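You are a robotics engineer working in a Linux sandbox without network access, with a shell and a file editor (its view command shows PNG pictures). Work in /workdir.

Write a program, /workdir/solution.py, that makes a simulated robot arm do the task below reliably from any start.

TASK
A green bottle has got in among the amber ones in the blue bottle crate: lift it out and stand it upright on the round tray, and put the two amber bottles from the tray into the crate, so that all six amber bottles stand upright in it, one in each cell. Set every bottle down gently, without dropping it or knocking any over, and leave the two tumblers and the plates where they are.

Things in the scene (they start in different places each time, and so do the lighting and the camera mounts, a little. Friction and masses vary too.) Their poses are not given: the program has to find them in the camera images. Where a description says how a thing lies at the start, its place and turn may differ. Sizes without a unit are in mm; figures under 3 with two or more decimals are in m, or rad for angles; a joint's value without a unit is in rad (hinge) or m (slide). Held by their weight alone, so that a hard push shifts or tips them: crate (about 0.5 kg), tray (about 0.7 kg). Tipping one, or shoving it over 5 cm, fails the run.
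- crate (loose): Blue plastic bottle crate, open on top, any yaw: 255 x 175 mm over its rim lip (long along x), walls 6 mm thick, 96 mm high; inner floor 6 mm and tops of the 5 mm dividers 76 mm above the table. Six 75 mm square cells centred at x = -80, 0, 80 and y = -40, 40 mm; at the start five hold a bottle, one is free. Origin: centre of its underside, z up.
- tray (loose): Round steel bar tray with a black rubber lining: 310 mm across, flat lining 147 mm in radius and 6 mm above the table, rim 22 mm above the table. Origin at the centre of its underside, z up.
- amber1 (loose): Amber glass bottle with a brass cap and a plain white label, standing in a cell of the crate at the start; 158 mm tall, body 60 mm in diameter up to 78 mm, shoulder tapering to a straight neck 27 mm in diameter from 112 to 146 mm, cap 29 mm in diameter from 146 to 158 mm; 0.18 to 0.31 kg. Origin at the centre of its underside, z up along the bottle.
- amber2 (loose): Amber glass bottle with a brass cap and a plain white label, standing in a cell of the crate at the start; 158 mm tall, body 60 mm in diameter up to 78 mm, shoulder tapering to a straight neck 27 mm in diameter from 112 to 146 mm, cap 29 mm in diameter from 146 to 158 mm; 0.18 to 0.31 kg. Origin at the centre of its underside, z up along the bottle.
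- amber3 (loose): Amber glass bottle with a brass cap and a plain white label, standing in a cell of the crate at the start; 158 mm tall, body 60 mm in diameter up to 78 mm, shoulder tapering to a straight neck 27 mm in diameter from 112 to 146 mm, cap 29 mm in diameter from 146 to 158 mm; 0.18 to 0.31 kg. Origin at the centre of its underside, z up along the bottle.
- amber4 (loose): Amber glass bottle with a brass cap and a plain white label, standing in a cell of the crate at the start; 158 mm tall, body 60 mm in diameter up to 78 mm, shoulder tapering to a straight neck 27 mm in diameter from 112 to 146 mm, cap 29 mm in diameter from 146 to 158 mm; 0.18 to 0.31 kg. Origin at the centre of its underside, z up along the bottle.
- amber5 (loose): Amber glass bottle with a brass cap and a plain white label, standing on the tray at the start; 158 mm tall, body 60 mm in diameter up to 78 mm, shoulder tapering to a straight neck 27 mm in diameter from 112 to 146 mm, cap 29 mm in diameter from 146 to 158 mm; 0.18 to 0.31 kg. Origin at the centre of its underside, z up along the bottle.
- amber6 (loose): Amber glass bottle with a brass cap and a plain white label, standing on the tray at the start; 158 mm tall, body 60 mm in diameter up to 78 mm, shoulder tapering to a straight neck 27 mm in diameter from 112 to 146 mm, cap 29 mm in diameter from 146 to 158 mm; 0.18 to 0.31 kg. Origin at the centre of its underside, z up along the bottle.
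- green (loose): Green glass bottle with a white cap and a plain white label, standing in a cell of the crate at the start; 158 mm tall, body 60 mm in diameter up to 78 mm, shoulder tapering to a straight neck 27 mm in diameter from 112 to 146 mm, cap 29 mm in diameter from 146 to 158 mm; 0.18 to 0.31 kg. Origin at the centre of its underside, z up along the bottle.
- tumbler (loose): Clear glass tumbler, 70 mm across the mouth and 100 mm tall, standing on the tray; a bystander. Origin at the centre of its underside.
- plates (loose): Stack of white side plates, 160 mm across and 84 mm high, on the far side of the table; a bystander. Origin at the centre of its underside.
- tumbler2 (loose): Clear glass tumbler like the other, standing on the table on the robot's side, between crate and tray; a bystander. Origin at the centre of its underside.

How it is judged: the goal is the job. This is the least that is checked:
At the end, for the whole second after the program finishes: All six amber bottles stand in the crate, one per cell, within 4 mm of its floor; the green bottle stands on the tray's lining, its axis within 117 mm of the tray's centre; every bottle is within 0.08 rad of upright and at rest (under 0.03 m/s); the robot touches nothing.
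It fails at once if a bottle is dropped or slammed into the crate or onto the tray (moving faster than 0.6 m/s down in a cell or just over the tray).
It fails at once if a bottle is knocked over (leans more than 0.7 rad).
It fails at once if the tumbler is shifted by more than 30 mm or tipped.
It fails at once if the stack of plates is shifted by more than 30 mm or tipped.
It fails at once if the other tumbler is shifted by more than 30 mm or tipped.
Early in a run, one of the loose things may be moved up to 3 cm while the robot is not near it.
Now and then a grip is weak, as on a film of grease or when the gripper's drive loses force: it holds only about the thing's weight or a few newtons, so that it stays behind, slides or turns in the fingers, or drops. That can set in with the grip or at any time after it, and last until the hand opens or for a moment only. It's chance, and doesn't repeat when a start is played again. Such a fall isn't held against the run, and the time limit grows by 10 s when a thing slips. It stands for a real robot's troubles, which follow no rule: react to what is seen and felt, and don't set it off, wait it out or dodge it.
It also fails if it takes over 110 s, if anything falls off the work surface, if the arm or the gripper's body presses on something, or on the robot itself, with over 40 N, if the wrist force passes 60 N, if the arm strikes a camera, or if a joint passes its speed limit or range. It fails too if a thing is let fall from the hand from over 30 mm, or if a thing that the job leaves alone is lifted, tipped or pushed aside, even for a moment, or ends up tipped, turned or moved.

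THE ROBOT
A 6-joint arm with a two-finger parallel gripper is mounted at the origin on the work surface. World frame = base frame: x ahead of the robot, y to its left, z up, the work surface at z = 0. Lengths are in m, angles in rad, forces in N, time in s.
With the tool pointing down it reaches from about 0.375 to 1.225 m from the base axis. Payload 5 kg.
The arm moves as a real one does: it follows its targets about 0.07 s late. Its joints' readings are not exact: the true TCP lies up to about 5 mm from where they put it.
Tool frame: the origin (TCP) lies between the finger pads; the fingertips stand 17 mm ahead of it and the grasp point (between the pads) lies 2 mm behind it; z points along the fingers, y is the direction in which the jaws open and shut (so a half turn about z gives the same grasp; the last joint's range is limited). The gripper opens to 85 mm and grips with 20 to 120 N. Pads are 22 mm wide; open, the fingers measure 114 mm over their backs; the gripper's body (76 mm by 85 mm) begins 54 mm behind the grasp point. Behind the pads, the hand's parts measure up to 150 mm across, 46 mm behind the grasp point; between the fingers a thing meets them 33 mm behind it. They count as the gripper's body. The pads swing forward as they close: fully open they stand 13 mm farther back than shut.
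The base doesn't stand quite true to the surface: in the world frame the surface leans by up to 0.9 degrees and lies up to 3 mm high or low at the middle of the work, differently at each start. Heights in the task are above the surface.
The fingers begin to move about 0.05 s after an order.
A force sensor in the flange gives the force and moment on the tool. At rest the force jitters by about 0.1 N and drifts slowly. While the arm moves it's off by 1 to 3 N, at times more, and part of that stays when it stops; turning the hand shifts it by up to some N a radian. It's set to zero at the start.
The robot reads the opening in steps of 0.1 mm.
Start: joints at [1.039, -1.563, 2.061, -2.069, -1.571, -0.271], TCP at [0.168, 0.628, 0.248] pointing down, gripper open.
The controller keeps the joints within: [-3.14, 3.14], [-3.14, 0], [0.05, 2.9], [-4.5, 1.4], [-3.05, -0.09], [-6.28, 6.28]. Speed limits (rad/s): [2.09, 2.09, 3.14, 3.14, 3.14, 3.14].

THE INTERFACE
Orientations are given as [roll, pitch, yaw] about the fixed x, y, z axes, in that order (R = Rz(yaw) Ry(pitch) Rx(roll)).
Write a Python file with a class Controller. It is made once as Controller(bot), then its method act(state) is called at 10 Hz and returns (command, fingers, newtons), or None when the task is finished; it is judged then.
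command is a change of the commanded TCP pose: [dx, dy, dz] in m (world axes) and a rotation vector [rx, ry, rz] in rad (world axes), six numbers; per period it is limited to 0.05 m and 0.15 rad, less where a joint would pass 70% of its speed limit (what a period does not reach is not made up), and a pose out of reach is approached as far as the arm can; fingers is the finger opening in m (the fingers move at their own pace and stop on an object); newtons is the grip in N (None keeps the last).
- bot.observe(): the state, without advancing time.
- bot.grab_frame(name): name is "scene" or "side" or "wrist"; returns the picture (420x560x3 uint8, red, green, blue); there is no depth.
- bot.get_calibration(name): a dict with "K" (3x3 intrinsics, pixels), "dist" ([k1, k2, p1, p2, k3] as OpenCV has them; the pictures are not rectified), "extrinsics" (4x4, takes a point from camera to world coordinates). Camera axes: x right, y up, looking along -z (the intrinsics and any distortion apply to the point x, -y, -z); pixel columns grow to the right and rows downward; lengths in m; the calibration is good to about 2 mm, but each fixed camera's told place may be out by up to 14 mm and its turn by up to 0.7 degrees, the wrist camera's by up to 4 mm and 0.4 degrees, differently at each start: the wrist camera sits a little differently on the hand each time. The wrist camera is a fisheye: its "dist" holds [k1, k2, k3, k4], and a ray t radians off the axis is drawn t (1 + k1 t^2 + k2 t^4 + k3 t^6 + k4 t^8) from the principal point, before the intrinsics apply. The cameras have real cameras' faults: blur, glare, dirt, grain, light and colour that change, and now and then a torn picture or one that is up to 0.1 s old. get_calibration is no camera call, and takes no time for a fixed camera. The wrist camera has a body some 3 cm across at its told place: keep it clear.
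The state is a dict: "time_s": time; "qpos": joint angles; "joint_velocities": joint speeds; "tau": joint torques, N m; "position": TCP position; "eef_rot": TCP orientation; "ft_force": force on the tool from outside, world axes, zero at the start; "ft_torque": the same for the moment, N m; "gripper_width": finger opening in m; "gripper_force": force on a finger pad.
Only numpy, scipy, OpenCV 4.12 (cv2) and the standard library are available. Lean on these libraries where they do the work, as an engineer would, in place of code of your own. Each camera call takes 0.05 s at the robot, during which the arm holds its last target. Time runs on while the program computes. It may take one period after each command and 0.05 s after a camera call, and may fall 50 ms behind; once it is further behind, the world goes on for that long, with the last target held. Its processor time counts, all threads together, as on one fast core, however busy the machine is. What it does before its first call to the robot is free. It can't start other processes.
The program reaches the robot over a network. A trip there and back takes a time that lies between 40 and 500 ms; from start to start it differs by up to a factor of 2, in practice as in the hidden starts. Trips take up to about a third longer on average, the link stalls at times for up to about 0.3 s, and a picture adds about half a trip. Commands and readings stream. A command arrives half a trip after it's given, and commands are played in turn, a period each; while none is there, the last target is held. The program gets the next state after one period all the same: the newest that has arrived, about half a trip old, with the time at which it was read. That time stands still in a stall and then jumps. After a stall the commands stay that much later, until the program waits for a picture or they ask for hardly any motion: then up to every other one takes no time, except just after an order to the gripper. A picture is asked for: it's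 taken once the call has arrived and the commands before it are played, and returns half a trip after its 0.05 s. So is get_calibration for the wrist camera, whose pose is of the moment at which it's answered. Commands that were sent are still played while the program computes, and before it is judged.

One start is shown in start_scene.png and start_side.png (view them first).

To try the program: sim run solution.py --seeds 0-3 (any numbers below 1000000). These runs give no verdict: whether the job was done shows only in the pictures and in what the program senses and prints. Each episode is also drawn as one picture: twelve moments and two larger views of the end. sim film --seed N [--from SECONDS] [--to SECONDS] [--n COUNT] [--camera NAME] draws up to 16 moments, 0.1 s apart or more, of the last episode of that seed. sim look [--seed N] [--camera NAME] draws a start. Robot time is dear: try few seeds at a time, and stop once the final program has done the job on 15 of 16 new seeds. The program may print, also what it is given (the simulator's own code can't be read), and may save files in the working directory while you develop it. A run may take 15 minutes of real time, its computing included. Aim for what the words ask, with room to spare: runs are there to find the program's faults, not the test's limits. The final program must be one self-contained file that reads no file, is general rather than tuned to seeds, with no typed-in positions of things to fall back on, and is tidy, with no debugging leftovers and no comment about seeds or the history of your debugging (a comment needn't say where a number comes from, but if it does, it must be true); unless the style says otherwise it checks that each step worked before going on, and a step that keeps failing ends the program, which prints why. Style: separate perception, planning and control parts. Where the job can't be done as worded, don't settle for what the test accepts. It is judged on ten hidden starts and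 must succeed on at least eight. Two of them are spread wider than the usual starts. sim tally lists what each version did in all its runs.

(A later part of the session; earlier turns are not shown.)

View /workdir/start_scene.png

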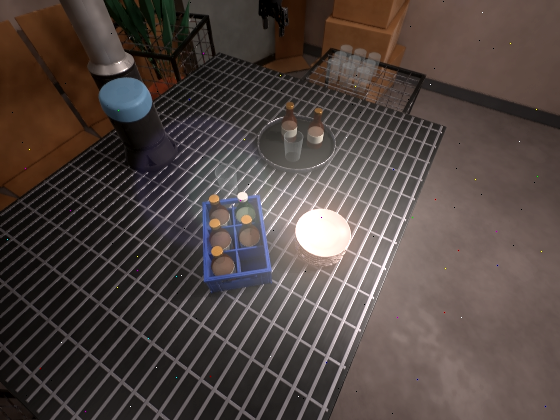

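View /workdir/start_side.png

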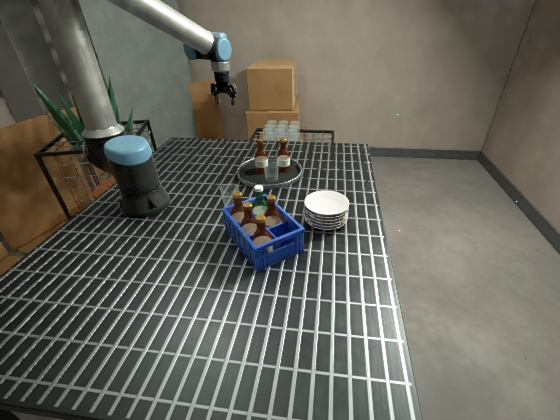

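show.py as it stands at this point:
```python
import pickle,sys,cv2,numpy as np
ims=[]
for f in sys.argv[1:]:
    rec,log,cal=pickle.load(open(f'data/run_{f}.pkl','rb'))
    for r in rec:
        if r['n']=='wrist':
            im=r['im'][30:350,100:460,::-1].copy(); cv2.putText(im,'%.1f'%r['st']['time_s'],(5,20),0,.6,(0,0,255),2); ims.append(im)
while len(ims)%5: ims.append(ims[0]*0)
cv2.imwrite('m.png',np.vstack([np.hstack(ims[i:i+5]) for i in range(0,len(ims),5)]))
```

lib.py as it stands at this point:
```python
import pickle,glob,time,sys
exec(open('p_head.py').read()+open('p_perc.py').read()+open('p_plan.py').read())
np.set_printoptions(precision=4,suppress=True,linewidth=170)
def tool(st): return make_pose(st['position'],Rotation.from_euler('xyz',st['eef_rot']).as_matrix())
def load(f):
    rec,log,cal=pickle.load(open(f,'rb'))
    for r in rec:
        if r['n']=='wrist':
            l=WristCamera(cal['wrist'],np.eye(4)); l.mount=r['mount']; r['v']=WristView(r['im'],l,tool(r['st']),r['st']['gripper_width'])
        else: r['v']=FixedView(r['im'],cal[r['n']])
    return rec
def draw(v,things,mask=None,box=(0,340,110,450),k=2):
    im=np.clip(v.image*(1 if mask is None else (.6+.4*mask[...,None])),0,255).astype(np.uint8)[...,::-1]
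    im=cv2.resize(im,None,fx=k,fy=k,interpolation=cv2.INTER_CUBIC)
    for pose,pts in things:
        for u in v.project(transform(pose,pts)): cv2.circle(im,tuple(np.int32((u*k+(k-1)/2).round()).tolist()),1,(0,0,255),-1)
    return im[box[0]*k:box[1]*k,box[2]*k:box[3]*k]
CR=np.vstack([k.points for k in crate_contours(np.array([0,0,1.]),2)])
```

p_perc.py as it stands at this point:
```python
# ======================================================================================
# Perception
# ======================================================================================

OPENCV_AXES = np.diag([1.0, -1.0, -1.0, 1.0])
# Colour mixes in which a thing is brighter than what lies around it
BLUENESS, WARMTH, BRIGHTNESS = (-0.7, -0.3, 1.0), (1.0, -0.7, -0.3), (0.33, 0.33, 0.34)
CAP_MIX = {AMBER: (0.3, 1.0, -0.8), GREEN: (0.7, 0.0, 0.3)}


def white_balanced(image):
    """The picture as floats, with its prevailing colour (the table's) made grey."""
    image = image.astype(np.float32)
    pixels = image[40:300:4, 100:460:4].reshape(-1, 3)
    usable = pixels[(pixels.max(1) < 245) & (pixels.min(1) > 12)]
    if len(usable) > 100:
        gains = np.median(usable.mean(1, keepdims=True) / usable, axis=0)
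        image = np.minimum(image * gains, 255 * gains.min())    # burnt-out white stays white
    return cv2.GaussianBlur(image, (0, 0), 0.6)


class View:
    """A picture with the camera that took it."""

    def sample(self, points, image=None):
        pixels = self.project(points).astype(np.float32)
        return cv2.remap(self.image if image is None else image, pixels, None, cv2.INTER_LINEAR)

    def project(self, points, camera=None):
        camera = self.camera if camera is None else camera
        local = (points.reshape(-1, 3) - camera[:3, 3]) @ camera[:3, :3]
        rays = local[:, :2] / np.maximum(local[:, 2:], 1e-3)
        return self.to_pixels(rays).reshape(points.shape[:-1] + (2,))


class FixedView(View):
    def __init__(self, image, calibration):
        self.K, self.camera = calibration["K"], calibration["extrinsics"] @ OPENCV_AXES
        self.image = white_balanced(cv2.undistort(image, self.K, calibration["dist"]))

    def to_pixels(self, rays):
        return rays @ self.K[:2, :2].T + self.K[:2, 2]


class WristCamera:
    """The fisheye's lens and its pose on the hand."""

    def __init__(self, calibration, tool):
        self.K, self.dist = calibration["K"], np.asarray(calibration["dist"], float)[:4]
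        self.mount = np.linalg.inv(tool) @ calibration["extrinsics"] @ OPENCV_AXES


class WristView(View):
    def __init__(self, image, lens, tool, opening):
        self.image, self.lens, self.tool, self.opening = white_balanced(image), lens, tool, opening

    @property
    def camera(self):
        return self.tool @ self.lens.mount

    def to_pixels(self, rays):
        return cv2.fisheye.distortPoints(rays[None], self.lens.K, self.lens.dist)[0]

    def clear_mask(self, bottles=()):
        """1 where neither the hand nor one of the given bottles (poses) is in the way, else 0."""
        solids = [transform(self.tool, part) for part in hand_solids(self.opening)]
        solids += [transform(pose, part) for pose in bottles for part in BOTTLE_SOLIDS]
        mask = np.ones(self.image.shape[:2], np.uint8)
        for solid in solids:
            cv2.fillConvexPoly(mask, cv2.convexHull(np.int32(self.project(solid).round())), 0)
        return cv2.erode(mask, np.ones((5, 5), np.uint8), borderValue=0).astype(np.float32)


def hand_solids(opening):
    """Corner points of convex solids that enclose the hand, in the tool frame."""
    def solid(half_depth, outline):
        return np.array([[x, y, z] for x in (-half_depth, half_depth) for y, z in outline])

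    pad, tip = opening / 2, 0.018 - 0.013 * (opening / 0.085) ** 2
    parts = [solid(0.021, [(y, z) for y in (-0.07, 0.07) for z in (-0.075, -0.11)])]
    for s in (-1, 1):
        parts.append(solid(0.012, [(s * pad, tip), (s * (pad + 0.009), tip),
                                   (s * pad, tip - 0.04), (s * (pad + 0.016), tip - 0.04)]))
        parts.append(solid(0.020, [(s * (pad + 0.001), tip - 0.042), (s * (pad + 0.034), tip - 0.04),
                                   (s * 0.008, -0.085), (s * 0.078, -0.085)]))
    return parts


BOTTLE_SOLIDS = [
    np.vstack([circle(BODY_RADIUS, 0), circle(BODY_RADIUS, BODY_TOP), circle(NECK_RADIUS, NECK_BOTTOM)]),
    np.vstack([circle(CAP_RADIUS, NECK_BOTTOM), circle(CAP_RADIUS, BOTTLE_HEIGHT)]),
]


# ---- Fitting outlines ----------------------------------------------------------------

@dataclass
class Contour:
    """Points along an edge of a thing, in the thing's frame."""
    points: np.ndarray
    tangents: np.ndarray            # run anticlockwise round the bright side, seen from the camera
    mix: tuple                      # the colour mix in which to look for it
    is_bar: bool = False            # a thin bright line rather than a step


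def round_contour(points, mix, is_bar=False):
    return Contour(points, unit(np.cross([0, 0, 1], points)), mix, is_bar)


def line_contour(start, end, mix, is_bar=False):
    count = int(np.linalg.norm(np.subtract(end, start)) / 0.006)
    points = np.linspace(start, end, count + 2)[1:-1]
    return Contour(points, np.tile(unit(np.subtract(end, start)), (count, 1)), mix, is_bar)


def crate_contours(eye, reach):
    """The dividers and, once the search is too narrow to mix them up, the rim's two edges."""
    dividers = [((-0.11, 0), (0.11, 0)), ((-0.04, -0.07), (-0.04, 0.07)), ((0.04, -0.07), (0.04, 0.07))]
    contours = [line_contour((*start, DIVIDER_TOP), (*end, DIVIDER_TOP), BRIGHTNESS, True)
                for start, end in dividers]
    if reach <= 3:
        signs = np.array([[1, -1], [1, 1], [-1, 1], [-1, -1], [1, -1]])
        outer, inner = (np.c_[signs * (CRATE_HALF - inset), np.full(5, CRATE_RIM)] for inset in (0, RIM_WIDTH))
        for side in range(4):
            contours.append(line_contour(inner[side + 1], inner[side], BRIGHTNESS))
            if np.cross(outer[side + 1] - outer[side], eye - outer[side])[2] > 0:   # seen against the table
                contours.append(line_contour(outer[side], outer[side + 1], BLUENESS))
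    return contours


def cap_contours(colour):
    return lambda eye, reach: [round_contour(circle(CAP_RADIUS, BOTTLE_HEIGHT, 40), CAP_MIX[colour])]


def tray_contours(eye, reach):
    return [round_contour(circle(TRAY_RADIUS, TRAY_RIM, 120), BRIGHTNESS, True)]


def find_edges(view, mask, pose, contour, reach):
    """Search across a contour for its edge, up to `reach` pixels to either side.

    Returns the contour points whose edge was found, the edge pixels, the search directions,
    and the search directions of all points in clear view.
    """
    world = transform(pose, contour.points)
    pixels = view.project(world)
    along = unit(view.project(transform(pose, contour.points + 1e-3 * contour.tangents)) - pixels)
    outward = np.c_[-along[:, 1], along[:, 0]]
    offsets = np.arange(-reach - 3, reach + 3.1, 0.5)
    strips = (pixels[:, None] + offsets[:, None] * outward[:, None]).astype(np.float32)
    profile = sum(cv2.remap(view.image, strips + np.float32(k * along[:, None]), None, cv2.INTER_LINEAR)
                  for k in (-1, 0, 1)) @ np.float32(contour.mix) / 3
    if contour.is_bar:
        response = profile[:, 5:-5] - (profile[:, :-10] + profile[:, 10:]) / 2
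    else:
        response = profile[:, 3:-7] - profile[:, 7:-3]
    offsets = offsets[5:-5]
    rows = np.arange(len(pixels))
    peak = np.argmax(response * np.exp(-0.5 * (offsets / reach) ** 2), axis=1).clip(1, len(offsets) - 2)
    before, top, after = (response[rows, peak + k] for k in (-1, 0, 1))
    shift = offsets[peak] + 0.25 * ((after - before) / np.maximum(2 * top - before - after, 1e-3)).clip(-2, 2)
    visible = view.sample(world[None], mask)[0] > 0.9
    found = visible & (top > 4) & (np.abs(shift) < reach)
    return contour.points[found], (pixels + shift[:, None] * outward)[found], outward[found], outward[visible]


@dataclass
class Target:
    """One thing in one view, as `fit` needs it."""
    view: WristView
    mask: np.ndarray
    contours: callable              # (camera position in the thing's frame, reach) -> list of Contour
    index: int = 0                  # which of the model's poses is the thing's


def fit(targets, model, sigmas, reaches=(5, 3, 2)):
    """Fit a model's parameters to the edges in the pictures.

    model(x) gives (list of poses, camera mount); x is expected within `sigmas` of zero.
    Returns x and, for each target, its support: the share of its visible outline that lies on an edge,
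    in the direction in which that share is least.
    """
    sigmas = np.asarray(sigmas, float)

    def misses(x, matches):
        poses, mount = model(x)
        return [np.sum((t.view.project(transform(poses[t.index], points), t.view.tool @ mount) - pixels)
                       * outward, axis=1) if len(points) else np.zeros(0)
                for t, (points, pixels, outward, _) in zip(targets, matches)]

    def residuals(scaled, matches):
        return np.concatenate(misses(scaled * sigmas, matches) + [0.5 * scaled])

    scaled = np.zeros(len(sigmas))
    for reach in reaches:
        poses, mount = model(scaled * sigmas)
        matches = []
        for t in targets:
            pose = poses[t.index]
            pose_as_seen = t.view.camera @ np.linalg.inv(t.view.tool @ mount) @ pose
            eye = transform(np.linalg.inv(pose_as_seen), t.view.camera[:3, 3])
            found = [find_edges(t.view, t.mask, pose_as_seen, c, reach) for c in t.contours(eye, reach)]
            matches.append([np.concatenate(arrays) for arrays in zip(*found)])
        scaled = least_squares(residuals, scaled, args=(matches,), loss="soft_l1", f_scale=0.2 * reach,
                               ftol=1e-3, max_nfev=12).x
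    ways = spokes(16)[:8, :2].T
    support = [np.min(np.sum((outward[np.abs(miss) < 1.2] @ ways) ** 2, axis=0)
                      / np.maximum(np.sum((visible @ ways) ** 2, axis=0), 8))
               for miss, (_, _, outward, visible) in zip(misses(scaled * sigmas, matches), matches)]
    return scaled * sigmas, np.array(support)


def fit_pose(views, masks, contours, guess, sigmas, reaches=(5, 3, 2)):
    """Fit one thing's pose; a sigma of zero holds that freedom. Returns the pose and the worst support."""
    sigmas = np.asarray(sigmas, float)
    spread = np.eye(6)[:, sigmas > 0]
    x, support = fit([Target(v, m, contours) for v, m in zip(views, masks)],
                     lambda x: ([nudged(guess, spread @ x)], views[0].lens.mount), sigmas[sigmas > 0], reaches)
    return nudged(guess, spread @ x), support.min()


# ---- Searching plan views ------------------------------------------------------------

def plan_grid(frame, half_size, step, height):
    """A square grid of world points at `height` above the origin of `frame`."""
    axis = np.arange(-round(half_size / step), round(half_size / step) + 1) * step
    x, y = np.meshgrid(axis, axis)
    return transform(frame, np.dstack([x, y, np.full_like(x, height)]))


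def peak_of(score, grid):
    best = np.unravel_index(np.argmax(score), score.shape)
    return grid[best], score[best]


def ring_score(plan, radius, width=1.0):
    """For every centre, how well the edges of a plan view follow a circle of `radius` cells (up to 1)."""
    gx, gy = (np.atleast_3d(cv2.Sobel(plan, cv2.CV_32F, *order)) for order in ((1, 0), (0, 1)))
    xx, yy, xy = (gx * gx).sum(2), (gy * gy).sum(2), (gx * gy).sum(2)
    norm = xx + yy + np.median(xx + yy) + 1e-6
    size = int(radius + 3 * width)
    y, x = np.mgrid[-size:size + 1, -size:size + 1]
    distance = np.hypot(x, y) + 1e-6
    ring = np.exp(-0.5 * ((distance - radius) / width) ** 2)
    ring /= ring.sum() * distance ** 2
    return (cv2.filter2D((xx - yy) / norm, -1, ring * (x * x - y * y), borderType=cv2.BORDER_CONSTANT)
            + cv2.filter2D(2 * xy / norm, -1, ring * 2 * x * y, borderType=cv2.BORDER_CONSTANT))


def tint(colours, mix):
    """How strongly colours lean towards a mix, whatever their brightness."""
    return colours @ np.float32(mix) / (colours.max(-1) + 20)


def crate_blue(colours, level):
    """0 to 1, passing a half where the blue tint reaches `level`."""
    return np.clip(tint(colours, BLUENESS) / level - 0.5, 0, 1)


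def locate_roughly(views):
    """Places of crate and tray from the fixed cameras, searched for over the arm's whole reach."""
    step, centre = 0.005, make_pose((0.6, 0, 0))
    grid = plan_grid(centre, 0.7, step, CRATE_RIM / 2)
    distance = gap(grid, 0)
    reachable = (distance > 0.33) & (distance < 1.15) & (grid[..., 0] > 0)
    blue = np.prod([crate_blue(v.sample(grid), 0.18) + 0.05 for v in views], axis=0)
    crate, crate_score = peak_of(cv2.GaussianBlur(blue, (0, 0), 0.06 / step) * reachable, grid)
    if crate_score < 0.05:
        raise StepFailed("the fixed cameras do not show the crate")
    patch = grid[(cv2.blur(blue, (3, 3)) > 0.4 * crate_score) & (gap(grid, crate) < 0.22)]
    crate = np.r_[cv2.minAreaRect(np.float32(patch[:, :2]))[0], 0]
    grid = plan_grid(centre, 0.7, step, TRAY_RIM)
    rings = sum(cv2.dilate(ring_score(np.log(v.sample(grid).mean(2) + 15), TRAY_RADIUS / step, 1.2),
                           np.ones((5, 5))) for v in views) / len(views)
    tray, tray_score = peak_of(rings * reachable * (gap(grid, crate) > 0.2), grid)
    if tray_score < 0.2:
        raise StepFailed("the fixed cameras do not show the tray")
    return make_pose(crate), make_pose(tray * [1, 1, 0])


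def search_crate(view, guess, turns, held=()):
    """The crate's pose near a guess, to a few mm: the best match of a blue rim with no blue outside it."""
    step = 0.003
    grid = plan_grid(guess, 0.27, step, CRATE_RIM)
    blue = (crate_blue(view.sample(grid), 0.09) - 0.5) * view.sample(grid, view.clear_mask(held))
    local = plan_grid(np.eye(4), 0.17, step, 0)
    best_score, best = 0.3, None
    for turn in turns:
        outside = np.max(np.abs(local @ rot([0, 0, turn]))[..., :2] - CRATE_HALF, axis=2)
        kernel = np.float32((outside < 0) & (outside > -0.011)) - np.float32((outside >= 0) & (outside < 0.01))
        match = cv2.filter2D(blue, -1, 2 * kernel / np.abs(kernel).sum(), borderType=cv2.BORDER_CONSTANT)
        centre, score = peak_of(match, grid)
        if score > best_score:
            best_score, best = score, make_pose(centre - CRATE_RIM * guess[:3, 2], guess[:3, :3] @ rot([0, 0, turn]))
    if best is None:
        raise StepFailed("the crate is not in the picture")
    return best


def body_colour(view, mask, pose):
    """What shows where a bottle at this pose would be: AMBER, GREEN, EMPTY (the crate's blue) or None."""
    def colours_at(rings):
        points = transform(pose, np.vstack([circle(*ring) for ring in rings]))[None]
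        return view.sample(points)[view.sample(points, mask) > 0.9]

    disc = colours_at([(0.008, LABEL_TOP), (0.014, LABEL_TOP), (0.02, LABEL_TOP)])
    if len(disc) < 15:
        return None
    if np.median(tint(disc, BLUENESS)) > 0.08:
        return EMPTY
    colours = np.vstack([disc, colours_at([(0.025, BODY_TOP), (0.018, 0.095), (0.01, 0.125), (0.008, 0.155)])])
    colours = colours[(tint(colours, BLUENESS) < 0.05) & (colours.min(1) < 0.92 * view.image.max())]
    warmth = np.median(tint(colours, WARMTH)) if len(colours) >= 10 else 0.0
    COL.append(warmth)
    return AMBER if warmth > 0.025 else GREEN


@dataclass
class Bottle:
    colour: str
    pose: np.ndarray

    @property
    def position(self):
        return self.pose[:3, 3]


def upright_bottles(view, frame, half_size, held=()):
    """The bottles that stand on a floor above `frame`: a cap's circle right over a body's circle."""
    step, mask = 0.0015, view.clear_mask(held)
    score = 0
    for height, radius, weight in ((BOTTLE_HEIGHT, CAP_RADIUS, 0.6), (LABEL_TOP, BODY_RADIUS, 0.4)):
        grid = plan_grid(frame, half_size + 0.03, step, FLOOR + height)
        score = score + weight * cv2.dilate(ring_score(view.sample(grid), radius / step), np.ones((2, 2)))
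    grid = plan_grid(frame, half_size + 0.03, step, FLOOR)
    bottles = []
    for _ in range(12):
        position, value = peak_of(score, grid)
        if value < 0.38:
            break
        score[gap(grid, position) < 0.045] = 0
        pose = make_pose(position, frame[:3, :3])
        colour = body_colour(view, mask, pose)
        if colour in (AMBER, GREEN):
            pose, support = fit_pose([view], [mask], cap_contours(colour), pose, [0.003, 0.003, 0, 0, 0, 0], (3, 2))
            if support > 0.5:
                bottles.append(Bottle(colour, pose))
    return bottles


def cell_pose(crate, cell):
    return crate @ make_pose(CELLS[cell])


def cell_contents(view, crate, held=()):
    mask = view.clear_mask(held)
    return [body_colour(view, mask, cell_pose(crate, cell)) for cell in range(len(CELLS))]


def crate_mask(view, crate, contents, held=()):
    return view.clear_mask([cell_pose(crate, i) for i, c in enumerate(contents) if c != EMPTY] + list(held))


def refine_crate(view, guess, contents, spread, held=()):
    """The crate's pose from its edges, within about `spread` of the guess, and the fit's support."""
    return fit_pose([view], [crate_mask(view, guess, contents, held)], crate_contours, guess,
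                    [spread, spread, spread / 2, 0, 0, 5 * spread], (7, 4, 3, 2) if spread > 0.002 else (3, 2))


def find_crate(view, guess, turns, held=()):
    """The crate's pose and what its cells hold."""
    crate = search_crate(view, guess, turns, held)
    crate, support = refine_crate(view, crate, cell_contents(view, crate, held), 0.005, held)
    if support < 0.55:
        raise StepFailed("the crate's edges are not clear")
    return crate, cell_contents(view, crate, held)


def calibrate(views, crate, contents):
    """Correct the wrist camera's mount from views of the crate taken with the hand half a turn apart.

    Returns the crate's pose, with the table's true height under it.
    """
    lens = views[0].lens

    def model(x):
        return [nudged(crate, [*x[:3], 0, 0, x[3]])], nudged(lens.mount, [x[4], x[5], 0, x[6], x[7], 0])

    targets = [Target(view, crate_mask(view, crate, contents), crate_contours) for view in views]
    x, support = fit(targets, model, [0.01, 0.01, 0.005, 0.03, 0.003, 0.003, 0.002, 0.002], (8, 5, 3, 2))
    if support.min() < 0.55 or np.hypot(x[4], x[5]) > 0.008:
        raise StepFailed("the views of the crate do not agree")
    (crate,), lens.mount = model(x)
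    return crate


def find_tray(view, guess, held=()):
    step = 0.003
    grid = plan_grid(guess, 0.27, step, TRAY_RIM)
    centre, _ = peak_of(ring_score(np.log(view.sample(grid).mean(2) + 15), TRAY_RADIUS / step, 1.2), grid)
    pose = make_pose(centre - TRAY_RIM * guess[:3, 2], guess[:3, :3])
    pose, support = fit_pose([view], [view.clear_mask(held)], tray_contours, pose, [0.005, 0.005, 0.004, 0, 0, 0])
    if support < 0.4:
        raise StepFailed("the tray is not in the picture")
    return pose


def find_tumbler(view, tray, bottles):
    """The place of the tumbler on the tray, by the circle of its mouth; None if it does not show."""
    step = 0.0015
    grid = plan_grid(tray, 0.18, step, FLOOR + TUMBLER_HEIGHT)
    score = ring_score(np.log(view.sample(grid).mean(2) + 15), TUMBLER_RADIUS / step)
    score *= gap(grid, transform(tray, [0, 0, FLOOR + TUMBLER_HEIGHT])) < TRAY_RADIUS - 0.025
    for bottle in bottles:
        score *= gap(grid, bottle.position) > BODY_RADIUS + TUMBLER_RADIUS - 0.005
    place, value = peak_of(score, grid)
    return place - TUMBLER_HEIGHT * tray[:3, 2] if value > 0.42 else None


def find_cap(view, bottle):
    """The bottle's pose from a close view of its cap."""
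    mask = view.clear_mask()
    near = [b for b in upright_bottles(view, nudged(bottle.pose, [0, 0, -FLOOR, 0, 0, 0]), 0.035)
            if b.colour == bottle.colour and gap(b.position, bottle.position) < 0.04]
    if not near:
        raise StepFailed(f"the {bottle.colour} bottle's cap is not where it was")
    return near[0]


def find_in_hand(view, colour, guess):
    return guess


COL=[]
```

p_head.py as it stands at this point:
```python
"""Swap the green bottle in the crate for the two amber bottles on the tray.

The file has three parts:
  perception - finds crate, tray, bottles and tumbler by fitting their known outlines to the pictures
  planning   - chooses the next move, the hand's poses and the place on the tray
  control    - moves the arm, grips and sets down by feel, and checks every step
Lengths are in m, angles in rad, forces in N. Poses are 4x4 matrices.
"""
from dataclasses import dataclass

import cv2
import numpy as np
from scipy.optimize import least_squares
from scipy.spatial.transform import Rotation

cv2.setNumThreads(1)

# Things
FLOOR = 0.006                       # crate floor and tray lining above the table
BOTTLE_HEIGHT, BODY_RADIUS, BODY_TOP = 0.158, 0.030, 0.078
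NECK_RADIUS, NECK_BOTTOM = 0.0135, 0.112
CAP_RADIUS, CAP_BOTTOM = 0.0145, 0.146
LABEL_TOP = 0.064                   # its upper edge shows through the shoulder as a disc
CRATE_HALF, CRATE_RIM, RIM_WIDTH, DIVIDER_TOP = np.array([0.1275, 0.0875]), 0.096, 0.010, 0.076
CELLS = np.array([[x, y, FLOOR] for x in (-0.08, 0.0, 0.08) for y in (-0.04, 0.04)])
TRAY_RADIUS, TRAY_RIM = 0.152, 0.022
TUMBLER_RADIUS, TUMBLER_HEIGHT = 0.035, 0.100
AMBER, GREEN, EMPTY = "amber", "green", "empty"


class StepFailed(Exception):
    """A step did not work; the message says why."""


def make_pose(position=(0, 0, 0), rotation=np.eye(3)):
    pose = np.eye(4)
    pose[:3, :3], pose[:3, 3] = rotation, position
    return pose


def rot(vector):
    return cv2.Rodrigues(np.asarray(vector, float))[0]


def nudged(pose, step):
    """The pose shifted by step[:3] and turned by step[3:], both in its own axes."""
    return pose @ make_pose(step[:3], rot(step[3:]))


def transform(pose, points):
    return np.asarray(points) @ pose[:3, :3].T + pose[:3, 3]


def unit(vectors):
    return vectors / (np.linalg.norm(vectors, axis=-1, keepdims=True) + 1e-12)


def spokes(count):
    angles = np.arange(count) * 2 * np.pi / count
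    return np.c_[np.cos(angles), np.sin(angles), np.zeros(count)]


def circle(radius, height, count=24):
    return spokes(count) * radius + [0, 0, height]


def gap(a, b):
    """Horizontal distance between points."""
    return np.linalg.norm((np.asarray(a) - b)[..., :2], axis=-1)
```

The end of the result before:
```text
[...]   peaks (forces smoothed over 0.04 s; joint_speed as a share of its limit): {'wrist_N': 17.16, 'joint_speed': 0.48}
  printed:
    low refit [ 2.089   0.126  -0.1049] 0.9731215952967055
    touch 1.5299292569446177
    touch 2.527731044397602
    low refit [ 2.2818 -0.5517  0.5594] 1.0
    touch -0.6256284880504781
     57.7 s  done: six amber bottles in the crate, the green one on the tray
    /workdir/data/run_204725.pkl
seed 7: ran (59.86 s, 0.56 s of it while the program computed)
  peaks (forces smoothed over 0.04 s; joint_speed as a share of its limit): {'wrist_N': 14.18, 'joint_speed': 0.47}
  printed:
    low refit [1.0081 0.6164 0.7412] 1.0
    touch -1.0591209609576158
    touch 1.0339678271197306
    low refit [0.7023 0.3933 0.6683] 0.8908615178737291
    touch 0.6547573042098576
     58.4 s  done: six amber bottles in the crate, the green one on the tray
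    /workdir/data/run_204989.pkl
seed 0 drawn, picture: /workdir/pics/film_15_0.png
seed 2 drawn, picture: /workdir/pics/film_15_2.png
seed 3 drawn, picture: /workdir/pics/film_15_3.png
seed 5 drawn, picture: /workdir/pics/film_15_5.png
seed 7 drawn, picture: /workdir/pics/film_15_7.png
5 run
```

```bash
cd /workdir; python3 show.py 204453; cat > t4.py <<'E'
from lib import *
rows=[]
for f in sorted(glob.glob('data/run*'))[1:]:
    rec,log,_=pickle.load(open(f,'rb'))
    print(f,'gf min',min([s['gripper_force'] for s,t,fi,h in log if h]),'w',np.unique([round(s['gripper_width']*1000,1) for s,t,fi,h in log if h]))
    o=[]
    H=[r for r in load(f) if r['holding']]
    for r in (H*3)[:6]:
        v=r['v'];o.append(draw(v,[(v.tool@r['in_hand'],np.vstack([circle(CAP_RADIUS,.158,16),circle(.0303,LABEL_TOP,20)]))],None,(170,320,225,330),3))
    rows.append(np.hstack(o))
cv2.imwrite('m2.png',np.vstack(rows[:3]));cv2.imwrite('m3.png',np.vstack(rows[3:]))
E
python3 t4.py
```

View /workdir/m.png

View /workdir/m2.png

View /workdir/m3.png

```text
data/run_202177.pkl gf min 34.16414234787226 w [27.8]
data/run_204453.pkl gf min 34.4072163105011 w [27.8]
data/run_204718.pkl gf min 34.239946603775024 w [27.7 27.8]
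data/run_204725.pkl gf min 34.19912033174114 w [27.7 27.8]
data/run_204735.pkl gf min 34.20436978340149 w [27.8]
data/run_204989.pkl gf min 34.31582272052765 w [27.8]
```

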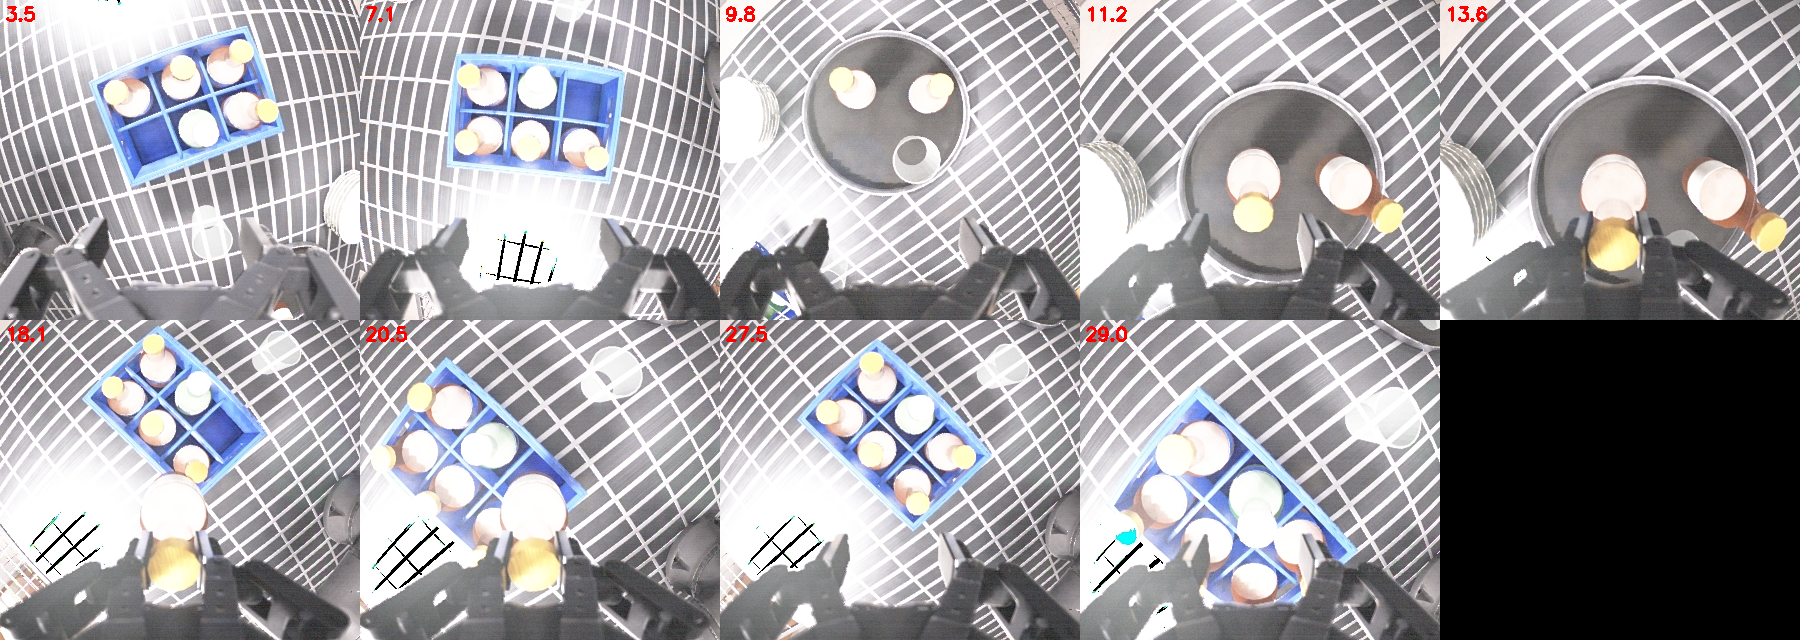

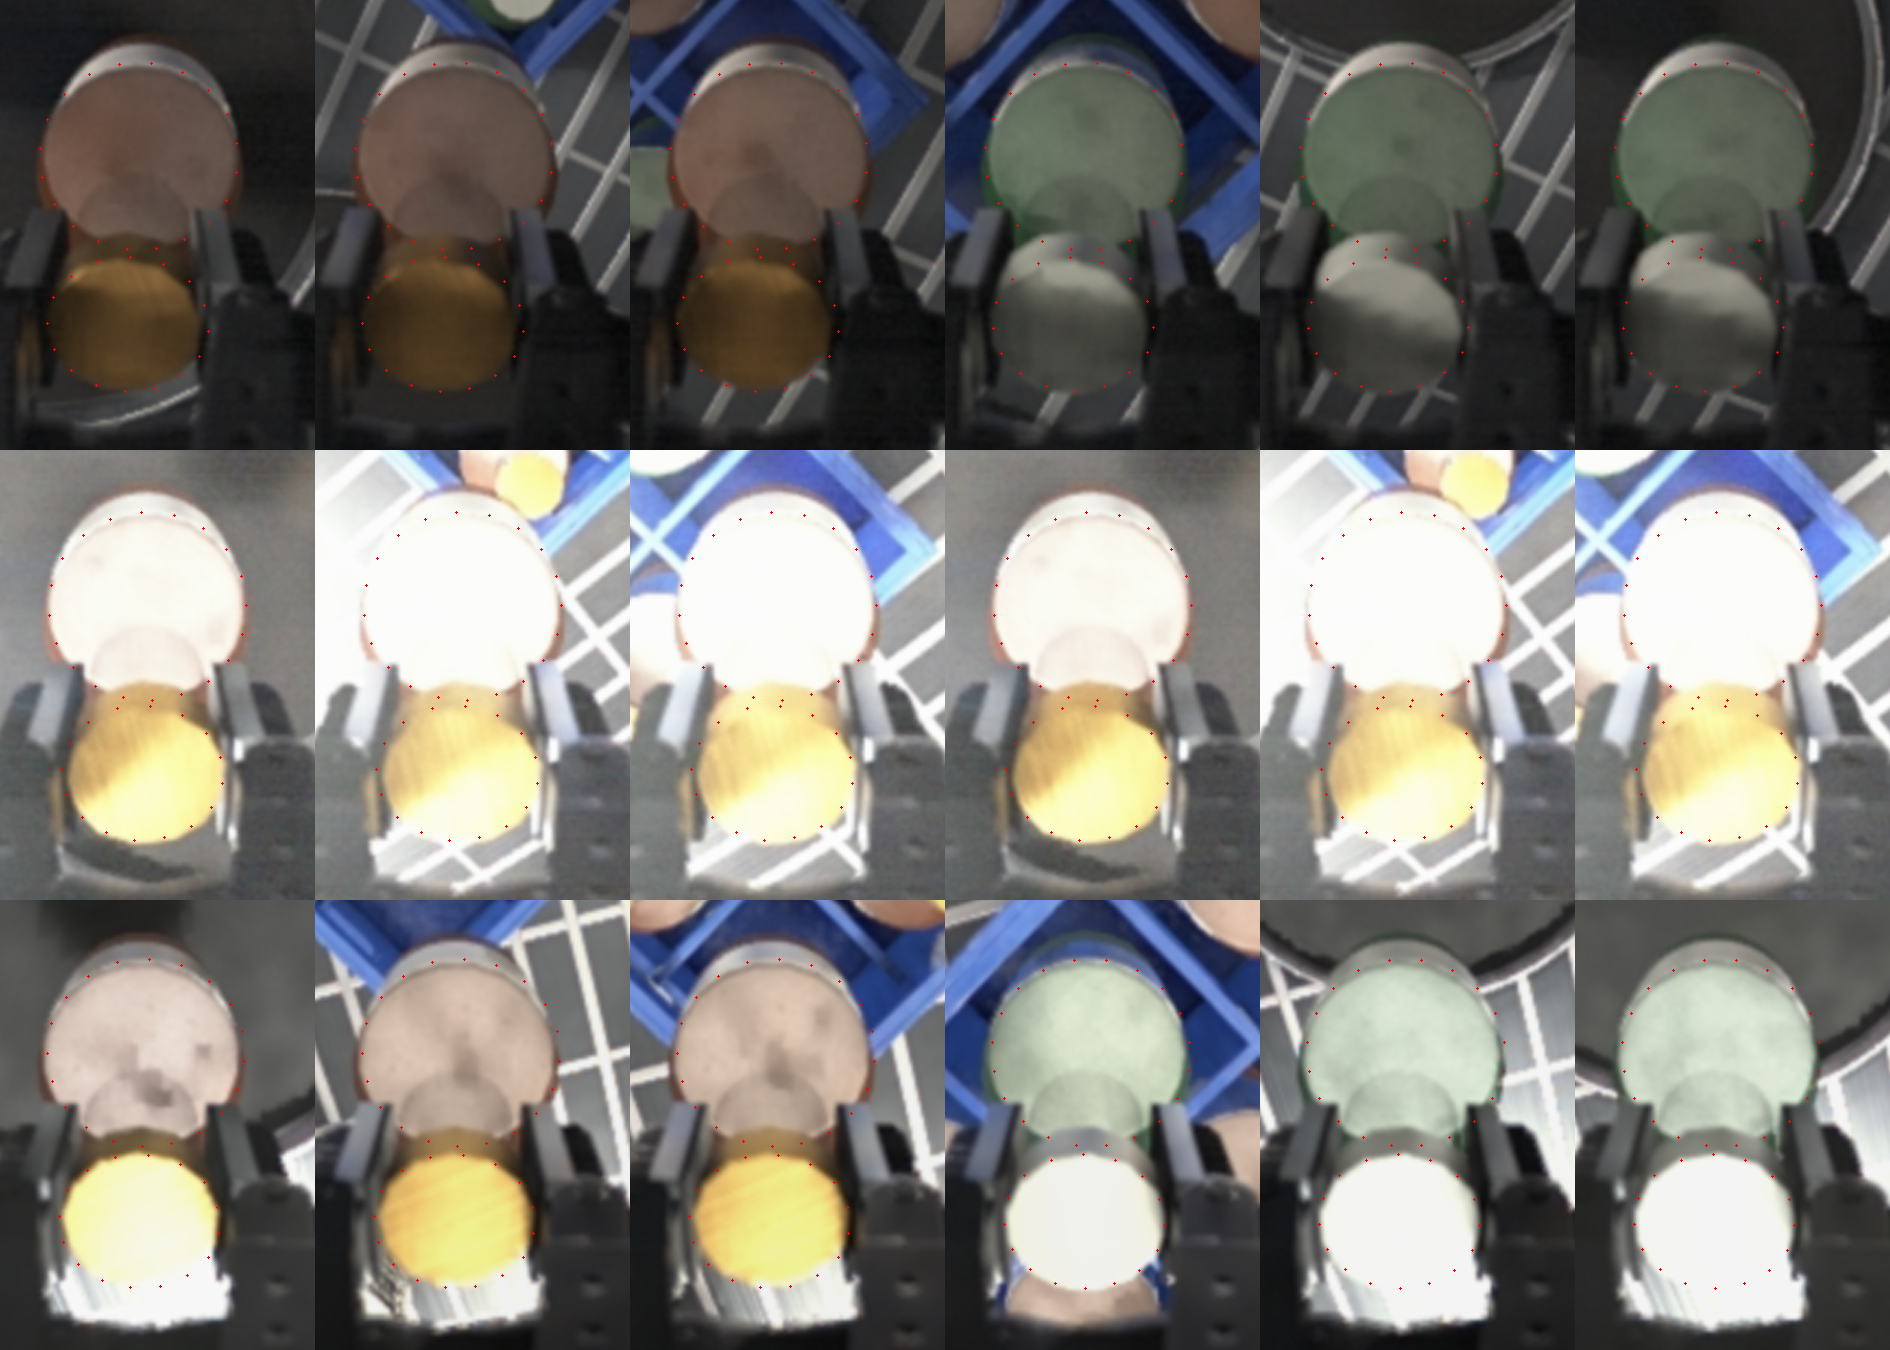

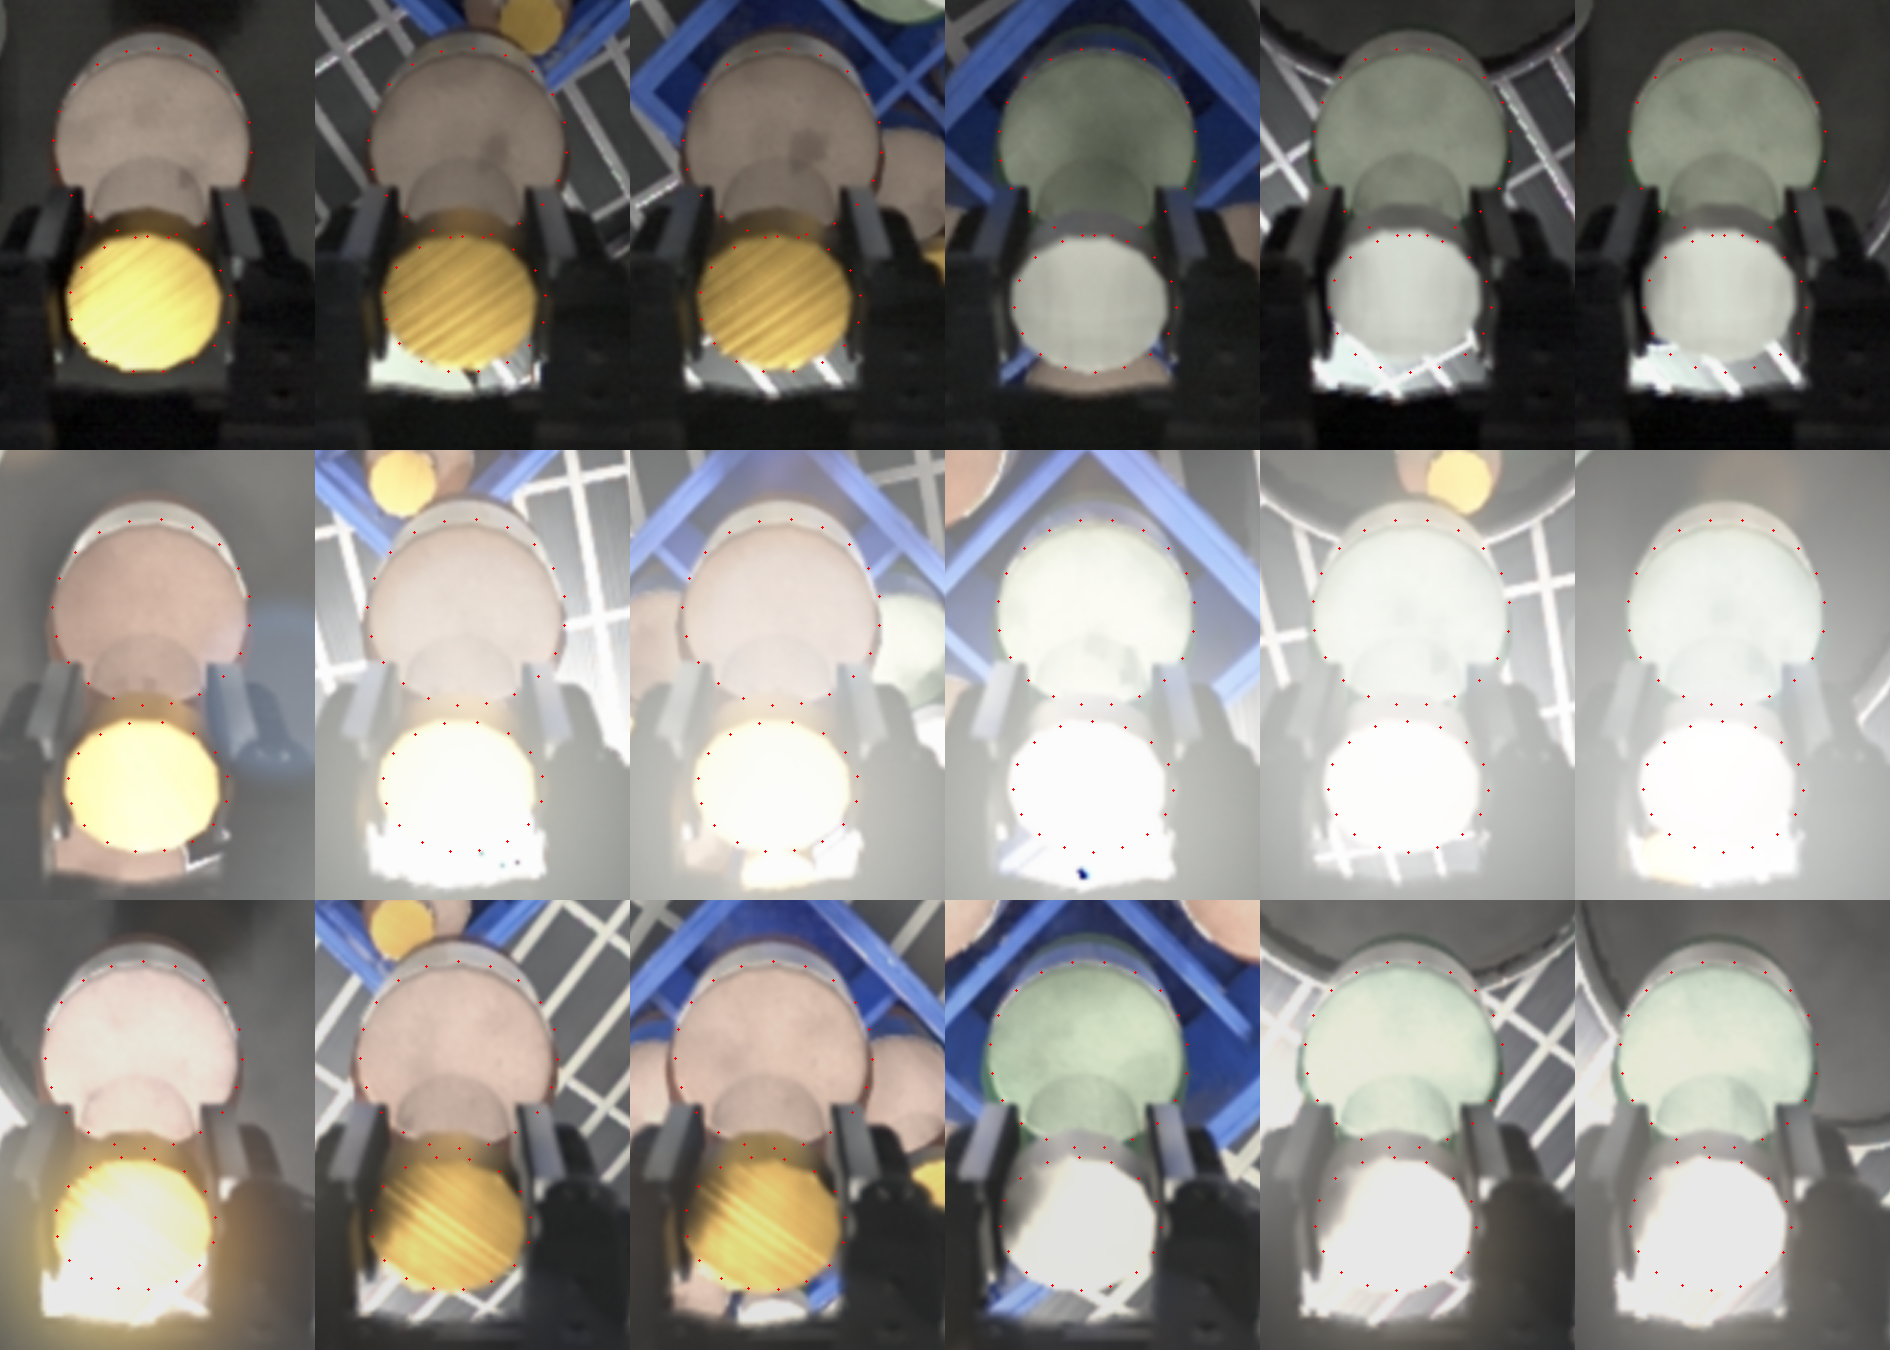

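```bash
cd /workdir; python3 - <<'E'
s=open('p_perc.py').read()
a=s.index("def cap_contours");b=s.index("def tray_contours"); s=s[:a]+s[b:]
s=s.replace("\nCAP_MIX = {AMBER: (0.3, 1.0, -0.8), GREEN: (0.7, 0.0, 0.3)}","")
s=s.replace('''    def clear_mask(self, bottles=()):''','''    @cached_property
    def edge_field(self):
        """Per pixel, the edge's strength (0 to 1) times the cosine and sine of twice its direction."""
        xx, yy, xy = gradient_products(self.image)
        norm = cv2.dilate(xx + yy, np.ones((3, 3))) + np.percentile(xx + yy, 40) + 100
        return cv2.GaussianBlur(np.dstack([xx - yy, 2 * xy]) / np.float32(norm[..., None]), (0, 0), 0.7)

    def clear_mask(self, bottles=()):''')
s=s.replace('''class View:''','''def gradient_products(image):
    gx, gy = (np.atleast_3d(cv2.Sobel(image, cv2.CV_32F, *order)) for order in ((1, 0), (0, 1)))
    return (gx * gx).sum(2), (gy * gy).sum(2), (gx * gy).sum(2)


class View:''')
s=s.replace('''    gx, gy = (np.atleast_3d(cv2.Sobel(plan, cv2.CV_32F, *order)) for order in ((1, 0), (0, 1)))
    xx, yy, xy = (gx * gx).sum(2), (gy * gy).sum(2), (gx * gy).sum(2)
''','''    xx, yy, xy = gradient_products(plan)
''')
a=s.index("def upright_bottles");b=s.index("def cell_pose")
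s=s[:a]+'''def outline_scores(view, mask, poses):
    """How well the circles of a bottle's cap and label lie on edges (up to 1), for several close poses."""
    middle = poses[len(poses) // 2]
    ways = spokes(40)
    facing = ways @ unit(transform(np.linalg.inv(middle), view.camera[:3, 3]) * [1, 1, 0])
    arcs = [(CAP_RADIUS, BOTTLE_HEIGHT, facing > -2), (CAP_RADIUS, CAP_BOTTOM, facing > 0.5),
            (BODY_RADIUS, LABEL_TOP, facing > -0.4), (BODY_RADIUS, LABEL_BOTTOM, facing > 0.7)]
    points = np.vstack([circle(radius, height, 40)[shown] for radius, height, shown in arcs])
    tangents = np.cross([0, 0, 0.001], unit(points * [1, 1, 0]))
    along = view.project(transform(middle, points + tangents)) - view.project(transform(middle, points))
    twice = 2 * np.arctan2(along[:, 1], along[:, 0])
    pixels = view.project(np.einsum("nij,mj->nmi", poses[:, :3, :3], points) + poses[:, None, :3, 3])
    field, seen = (cv2.remap(image, np.float32(pixels), None, cv2.INTER_LINEAR) for image in (view.edge_field, mask))
    agreement = -(field[..., 0] * np.cos(twice) + field[..., 1] * np.sin(twice))
    return (agreement * seen).sum(1) / np.maximum(seen.sum(1), 0.7 * len(points))


def match_upright(view, mask, guess, reach):
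    """The pose of a standing bottle within `reach` of the guess, and its outline score."""
    pose = guess
    for half, step in ((reach, 0.001), (0.001, 0.00025)):
        poses = np.array([make_pose(p, pose[:3, :3]) for p in plan_grid(pose, half, step, 0).reshape(-1, 3)])
        scores = outline_scores(view, mask, poses)
        pose = poses[np.argmax(scores)]
    return pose, scores.max()


def match_in_hand(view, last):
    """The held bottle's pose in the tool frame, which may have slid or swung between the pads, and its score."""
    def moved(pose, sideways, slide, swing):
        pivot = make_pose((pose[:3, 3] + pose[:3, 2] * (CAP_BOTTOM + 0.005)))
        return pivot @ make_pose((0, sideways, slide), rot([0, swing, 0])) @ np.linalg.inv(pivot) @ pose

    mask, pose = np.ones(view.image.shape[:2], np.float32), last
    for axes in (([0], np.arange(-0.012, 0.032, 0.0015), np.arange(-0.3, 0.301, 0.012)),
                 (np.arange(-3, 4) * 0.0005, np.arange(-3, 4) * 0.0005, np.arange(-3, 4) * 0.004)):
        changes = np.array(list(product(*axes)))
        poses = np.array([moved(pose, *change) for change in changes])
        scores = outline_scores(view, mask, view.tool @ poses)
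        best = np.argmax(scores - 0.04 * np.tanh(np.linalg.norm(changes / [0.004, 0.004, 0.04], axis=1)))
        pose = poses[best]
    return pose, scores[best]


def upright_bottles(view, frame, half_size, held=()):
    """The bottles that stand on a floor above `frame`: a cap's circle right over a body's circle."""
    step, mask = 0.0015, view.clear_mask(held)
    score = 0
    for height, radius, weight in ((BOTTLE_HEIGHT, CAP_RADIUS, 0.55), (LABEL_TOP, BODY_RADIUS, 0.45)):
        grid = plan_grid(frame, half_size + 0.03, step, FLOOR + height)
        score = score + weight * cv2.dilate(ring_score(view.sample(grid), radius / step), np.ones((2, 2)))
    grid = plan_grid(frame, half_size + 0.03, step, FLOOR)
    bottles = []
    for _ in range(12):
        position, value = peak_of(score, grid)
        if value < 0.3:
            break
        score[gap(grid, position) < 0.05] = 0
        pose, match = match_upright(view, mask, make_pose(position), 0.004)
        colour = body_colour(view, mask, pose)
        DBG.append((colour and colour[0],round(float(value),2),round(float(match),2)))
        if match > MIN_MATCH and colour in (AMBER, GREEN):
            bottles.append(Bottle(colour, pose))
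    return bottles


'''+s[b:]
a=s.index("def find_cap")
s=s[:a]+"DBG=[];COL=[];MIN_MATCH=.25\n"
open('p_perc.py','w').write(s)
s=open('p_head.py').read()
s=s.replace("from dataclasses import dataclass\n","from dataclasses import dataclass\nfrom functools import cached_property\nfrom itertools import product\n")
s=s.replace("LABEL_TOP = 0.064                   # its upper edge shows through the shoulder as a disc","LABEL_BOTTOM, LABEL_TOP = 0.020, 0.066      # seen from above, the label shows through the shoulder as a disc")
open('p_head.py','w').write(s)
E
cat > t5.py <<'E'
from lib import *
import lib
R=[r for f in sorted(glob.glob('data/run*'))[1:] for r in load(f) if r['holding']]
one=np.ones((420,560),np.float32)
for name,vals in (('LABEL_BOTTOM',np.arange(.004,.04,.003)),('LABEL_TOP',np.arange(.058,.074,.002)),('BODY_RADIUS',[.029,.0295,.03,.0305,.031]),('CAP_RADIUS',[.0137,.0141,.0145])):
    old=getattr(lib,name)
    for x in vals:
        setattr(lib,name,x); print(name,round(x,4),np.mean([outline_scores(r['v'],one,(r['v'].tool@r['in_hand'])[None])[0] for r in R]).round(3))
    setattr(lib,name,old)
for r in R:
    t=time.time();p,s=match_in_hand(r['v'],r['in_hand']); print(((p-r['in_hand'])[:3,3]*1000).round(1),p[0,2].round(3),round(s,2),round(time.time()-t,2))
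E
python3 t5.py
```

```text
LABEL_BOTTOM 0.004 0.322
LABEL_BOTTOM 0.007 0.326
LABEL_BOTTOM 0.01 0.327
LABEL_BOTTOM 0.013 0.328
LABEL_BOTTOM 0.016 0.33
LABEL_BOTTOM 0.019 0.333
LABEL_BOTTOM 0.022 0.338
LABEL_BOTTOM 0.025 0.345
LABEL_BOTTOM 0.028 0.35
LABEL_BOTTOM 0.031 0.349
LABEL_BOTTOM 0.034 0.344
LABEL_BOTTOM 0.037 0.334
LABEL_BOTTOM 0.04 0.322
LABEL_TOP 0.058 0.323
LABEL_TOP 0.06 0.329
LABEL_TOP 0.062 0.332
LABEL_TOP 0.064 0.334
LABEL_TOP 0.066 0.335
LABEL_TOP 0.068 0.334
LABEL_TOP 0.07 0.332
LABEL_TOP 0.072 0.327
BODY_RADIUS 0.029 0.356
BODY_RADIUS 0.0295 0.348
BODY_RADIUS 0.03 0.335
BODY_RADIUS 0.0305 0.319
BODY_RADIUS 0.031 0.304
CAP_RADIUS 0.0137 0.338
CAP_RADIUS 0.0141 0.344
CAP_RADIUS 0.0145 0.335
[-0.6  0.  -0. ] 0.004 0.41 0.07
[-0.6 -0.5 -0. ] 0.004 0.39 0.07
[-0.6 -0.5 -0. ] 0.004 0.34 0.07
[ 3.  -1.  -1.5] -0.02 0.4 0.07
[-0.6 -1.  -1. ] 0.004 0.38 0.07
[ 0.  -0.5 -1.5] -0.0 0.39 0.07
[-1.2 -0.5 -0. ] 0.008 0.4 0.07
[-1.2 -0.5 -0. ] 0.008 0.37 0.07
[-0.6 -0.5 -0. ] 0.004 0.37 0.07
[ 0.   0.5 -1.5] -0.0 0.43 0.07
[-0.6  0.5 -1.5] 0.004 0.34 0.07
[ 0.   0.5 -2. ] -0.0 0.34 0.07
[-1.8  0.  -0. ] 0.012 0.39 0.07
[-0.6  0.  -0. ] 0.004 0.41 0.07
[-1.8  0.  -0. ] 0.012 0.42 0.07
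[-1.8  0.  -0.5] 0.012 0.52 0.07
[-2.4  0.  -1. ] 0.016 0.46 0.07
[-2.4  0.  -0.5] 0.016 0.44 0.07
[-3.6  0.   1. ] 0.024 0.45 0.07
[-3.6  0.   1.5] 0.024 0.42 0.07
[-3.  0.  1.] 0.02 0.47 0.07
[-2.4 -1.   0.5] 0.016 0.48 0.07
[-1.8 -1.   0.5] 0.012 0.39 0.07
[-1.8 -1.   0.5] 0.012 0.4 0.08
[ 1.2 -1.  -0. ] -0.008 0.51 0.07
[-1.8 -1.   2. ] 0.012 0.42 0.08
[-1.8 -1.   2.5] 0.012 0.45 0.07
[-1.8 -0.5 -1. ] 0.012 0.4 0.08
[-1.8  0.  -0. ] 0.012 0.33 0.08
[-1.8 -1.  -0. ] 0.012 0.42 0.08
[-1.8 -1.  -0. ] 0.012 0.49 0.08
[-1.8 -1.  -0. ] 0.012 0.37 0.08
[-1.8 -1.  -0. ] 0.012 0.45 0.07
[-2.4 -1.  -0.5] 0.016 0.45 0.09
[-3. -1. -0.] 0.02 0.43 0.07
[-3. -1. -0.] 0.02 0.39 0.07
[-1.8 -1.  -1. ] 0.012 0.38 0.07
[-1.2 -1.  -1. ] 0.008 0.37 0.07
[-1.8 -1.  -1. ] 0.012 0.39 0.08
[-1.8 -0.5 -1.5] 0.012 0.41 0.08
[-1.2 -0.5 -1.5] 0.008 0.36 0.11
[-1.2 -0.5 -1.5] 0.008 0.41 0.08
[ 1.8 -1.  -0. ] -0.012 0.46 0.07
[-1.8 -0.5 -1. ] 0.012 0.41 0.07
[-1.8 -0.5 -1. ] 0.012 0.42 0.07
[-2.4 -1.5 -1. ] 0.016 0.43 0.07
[-1.8 -1.5 -1. ] 0.012 0.34 0.07
[-1.8  0.  -1.5] 0.012 0.35 0.07
```

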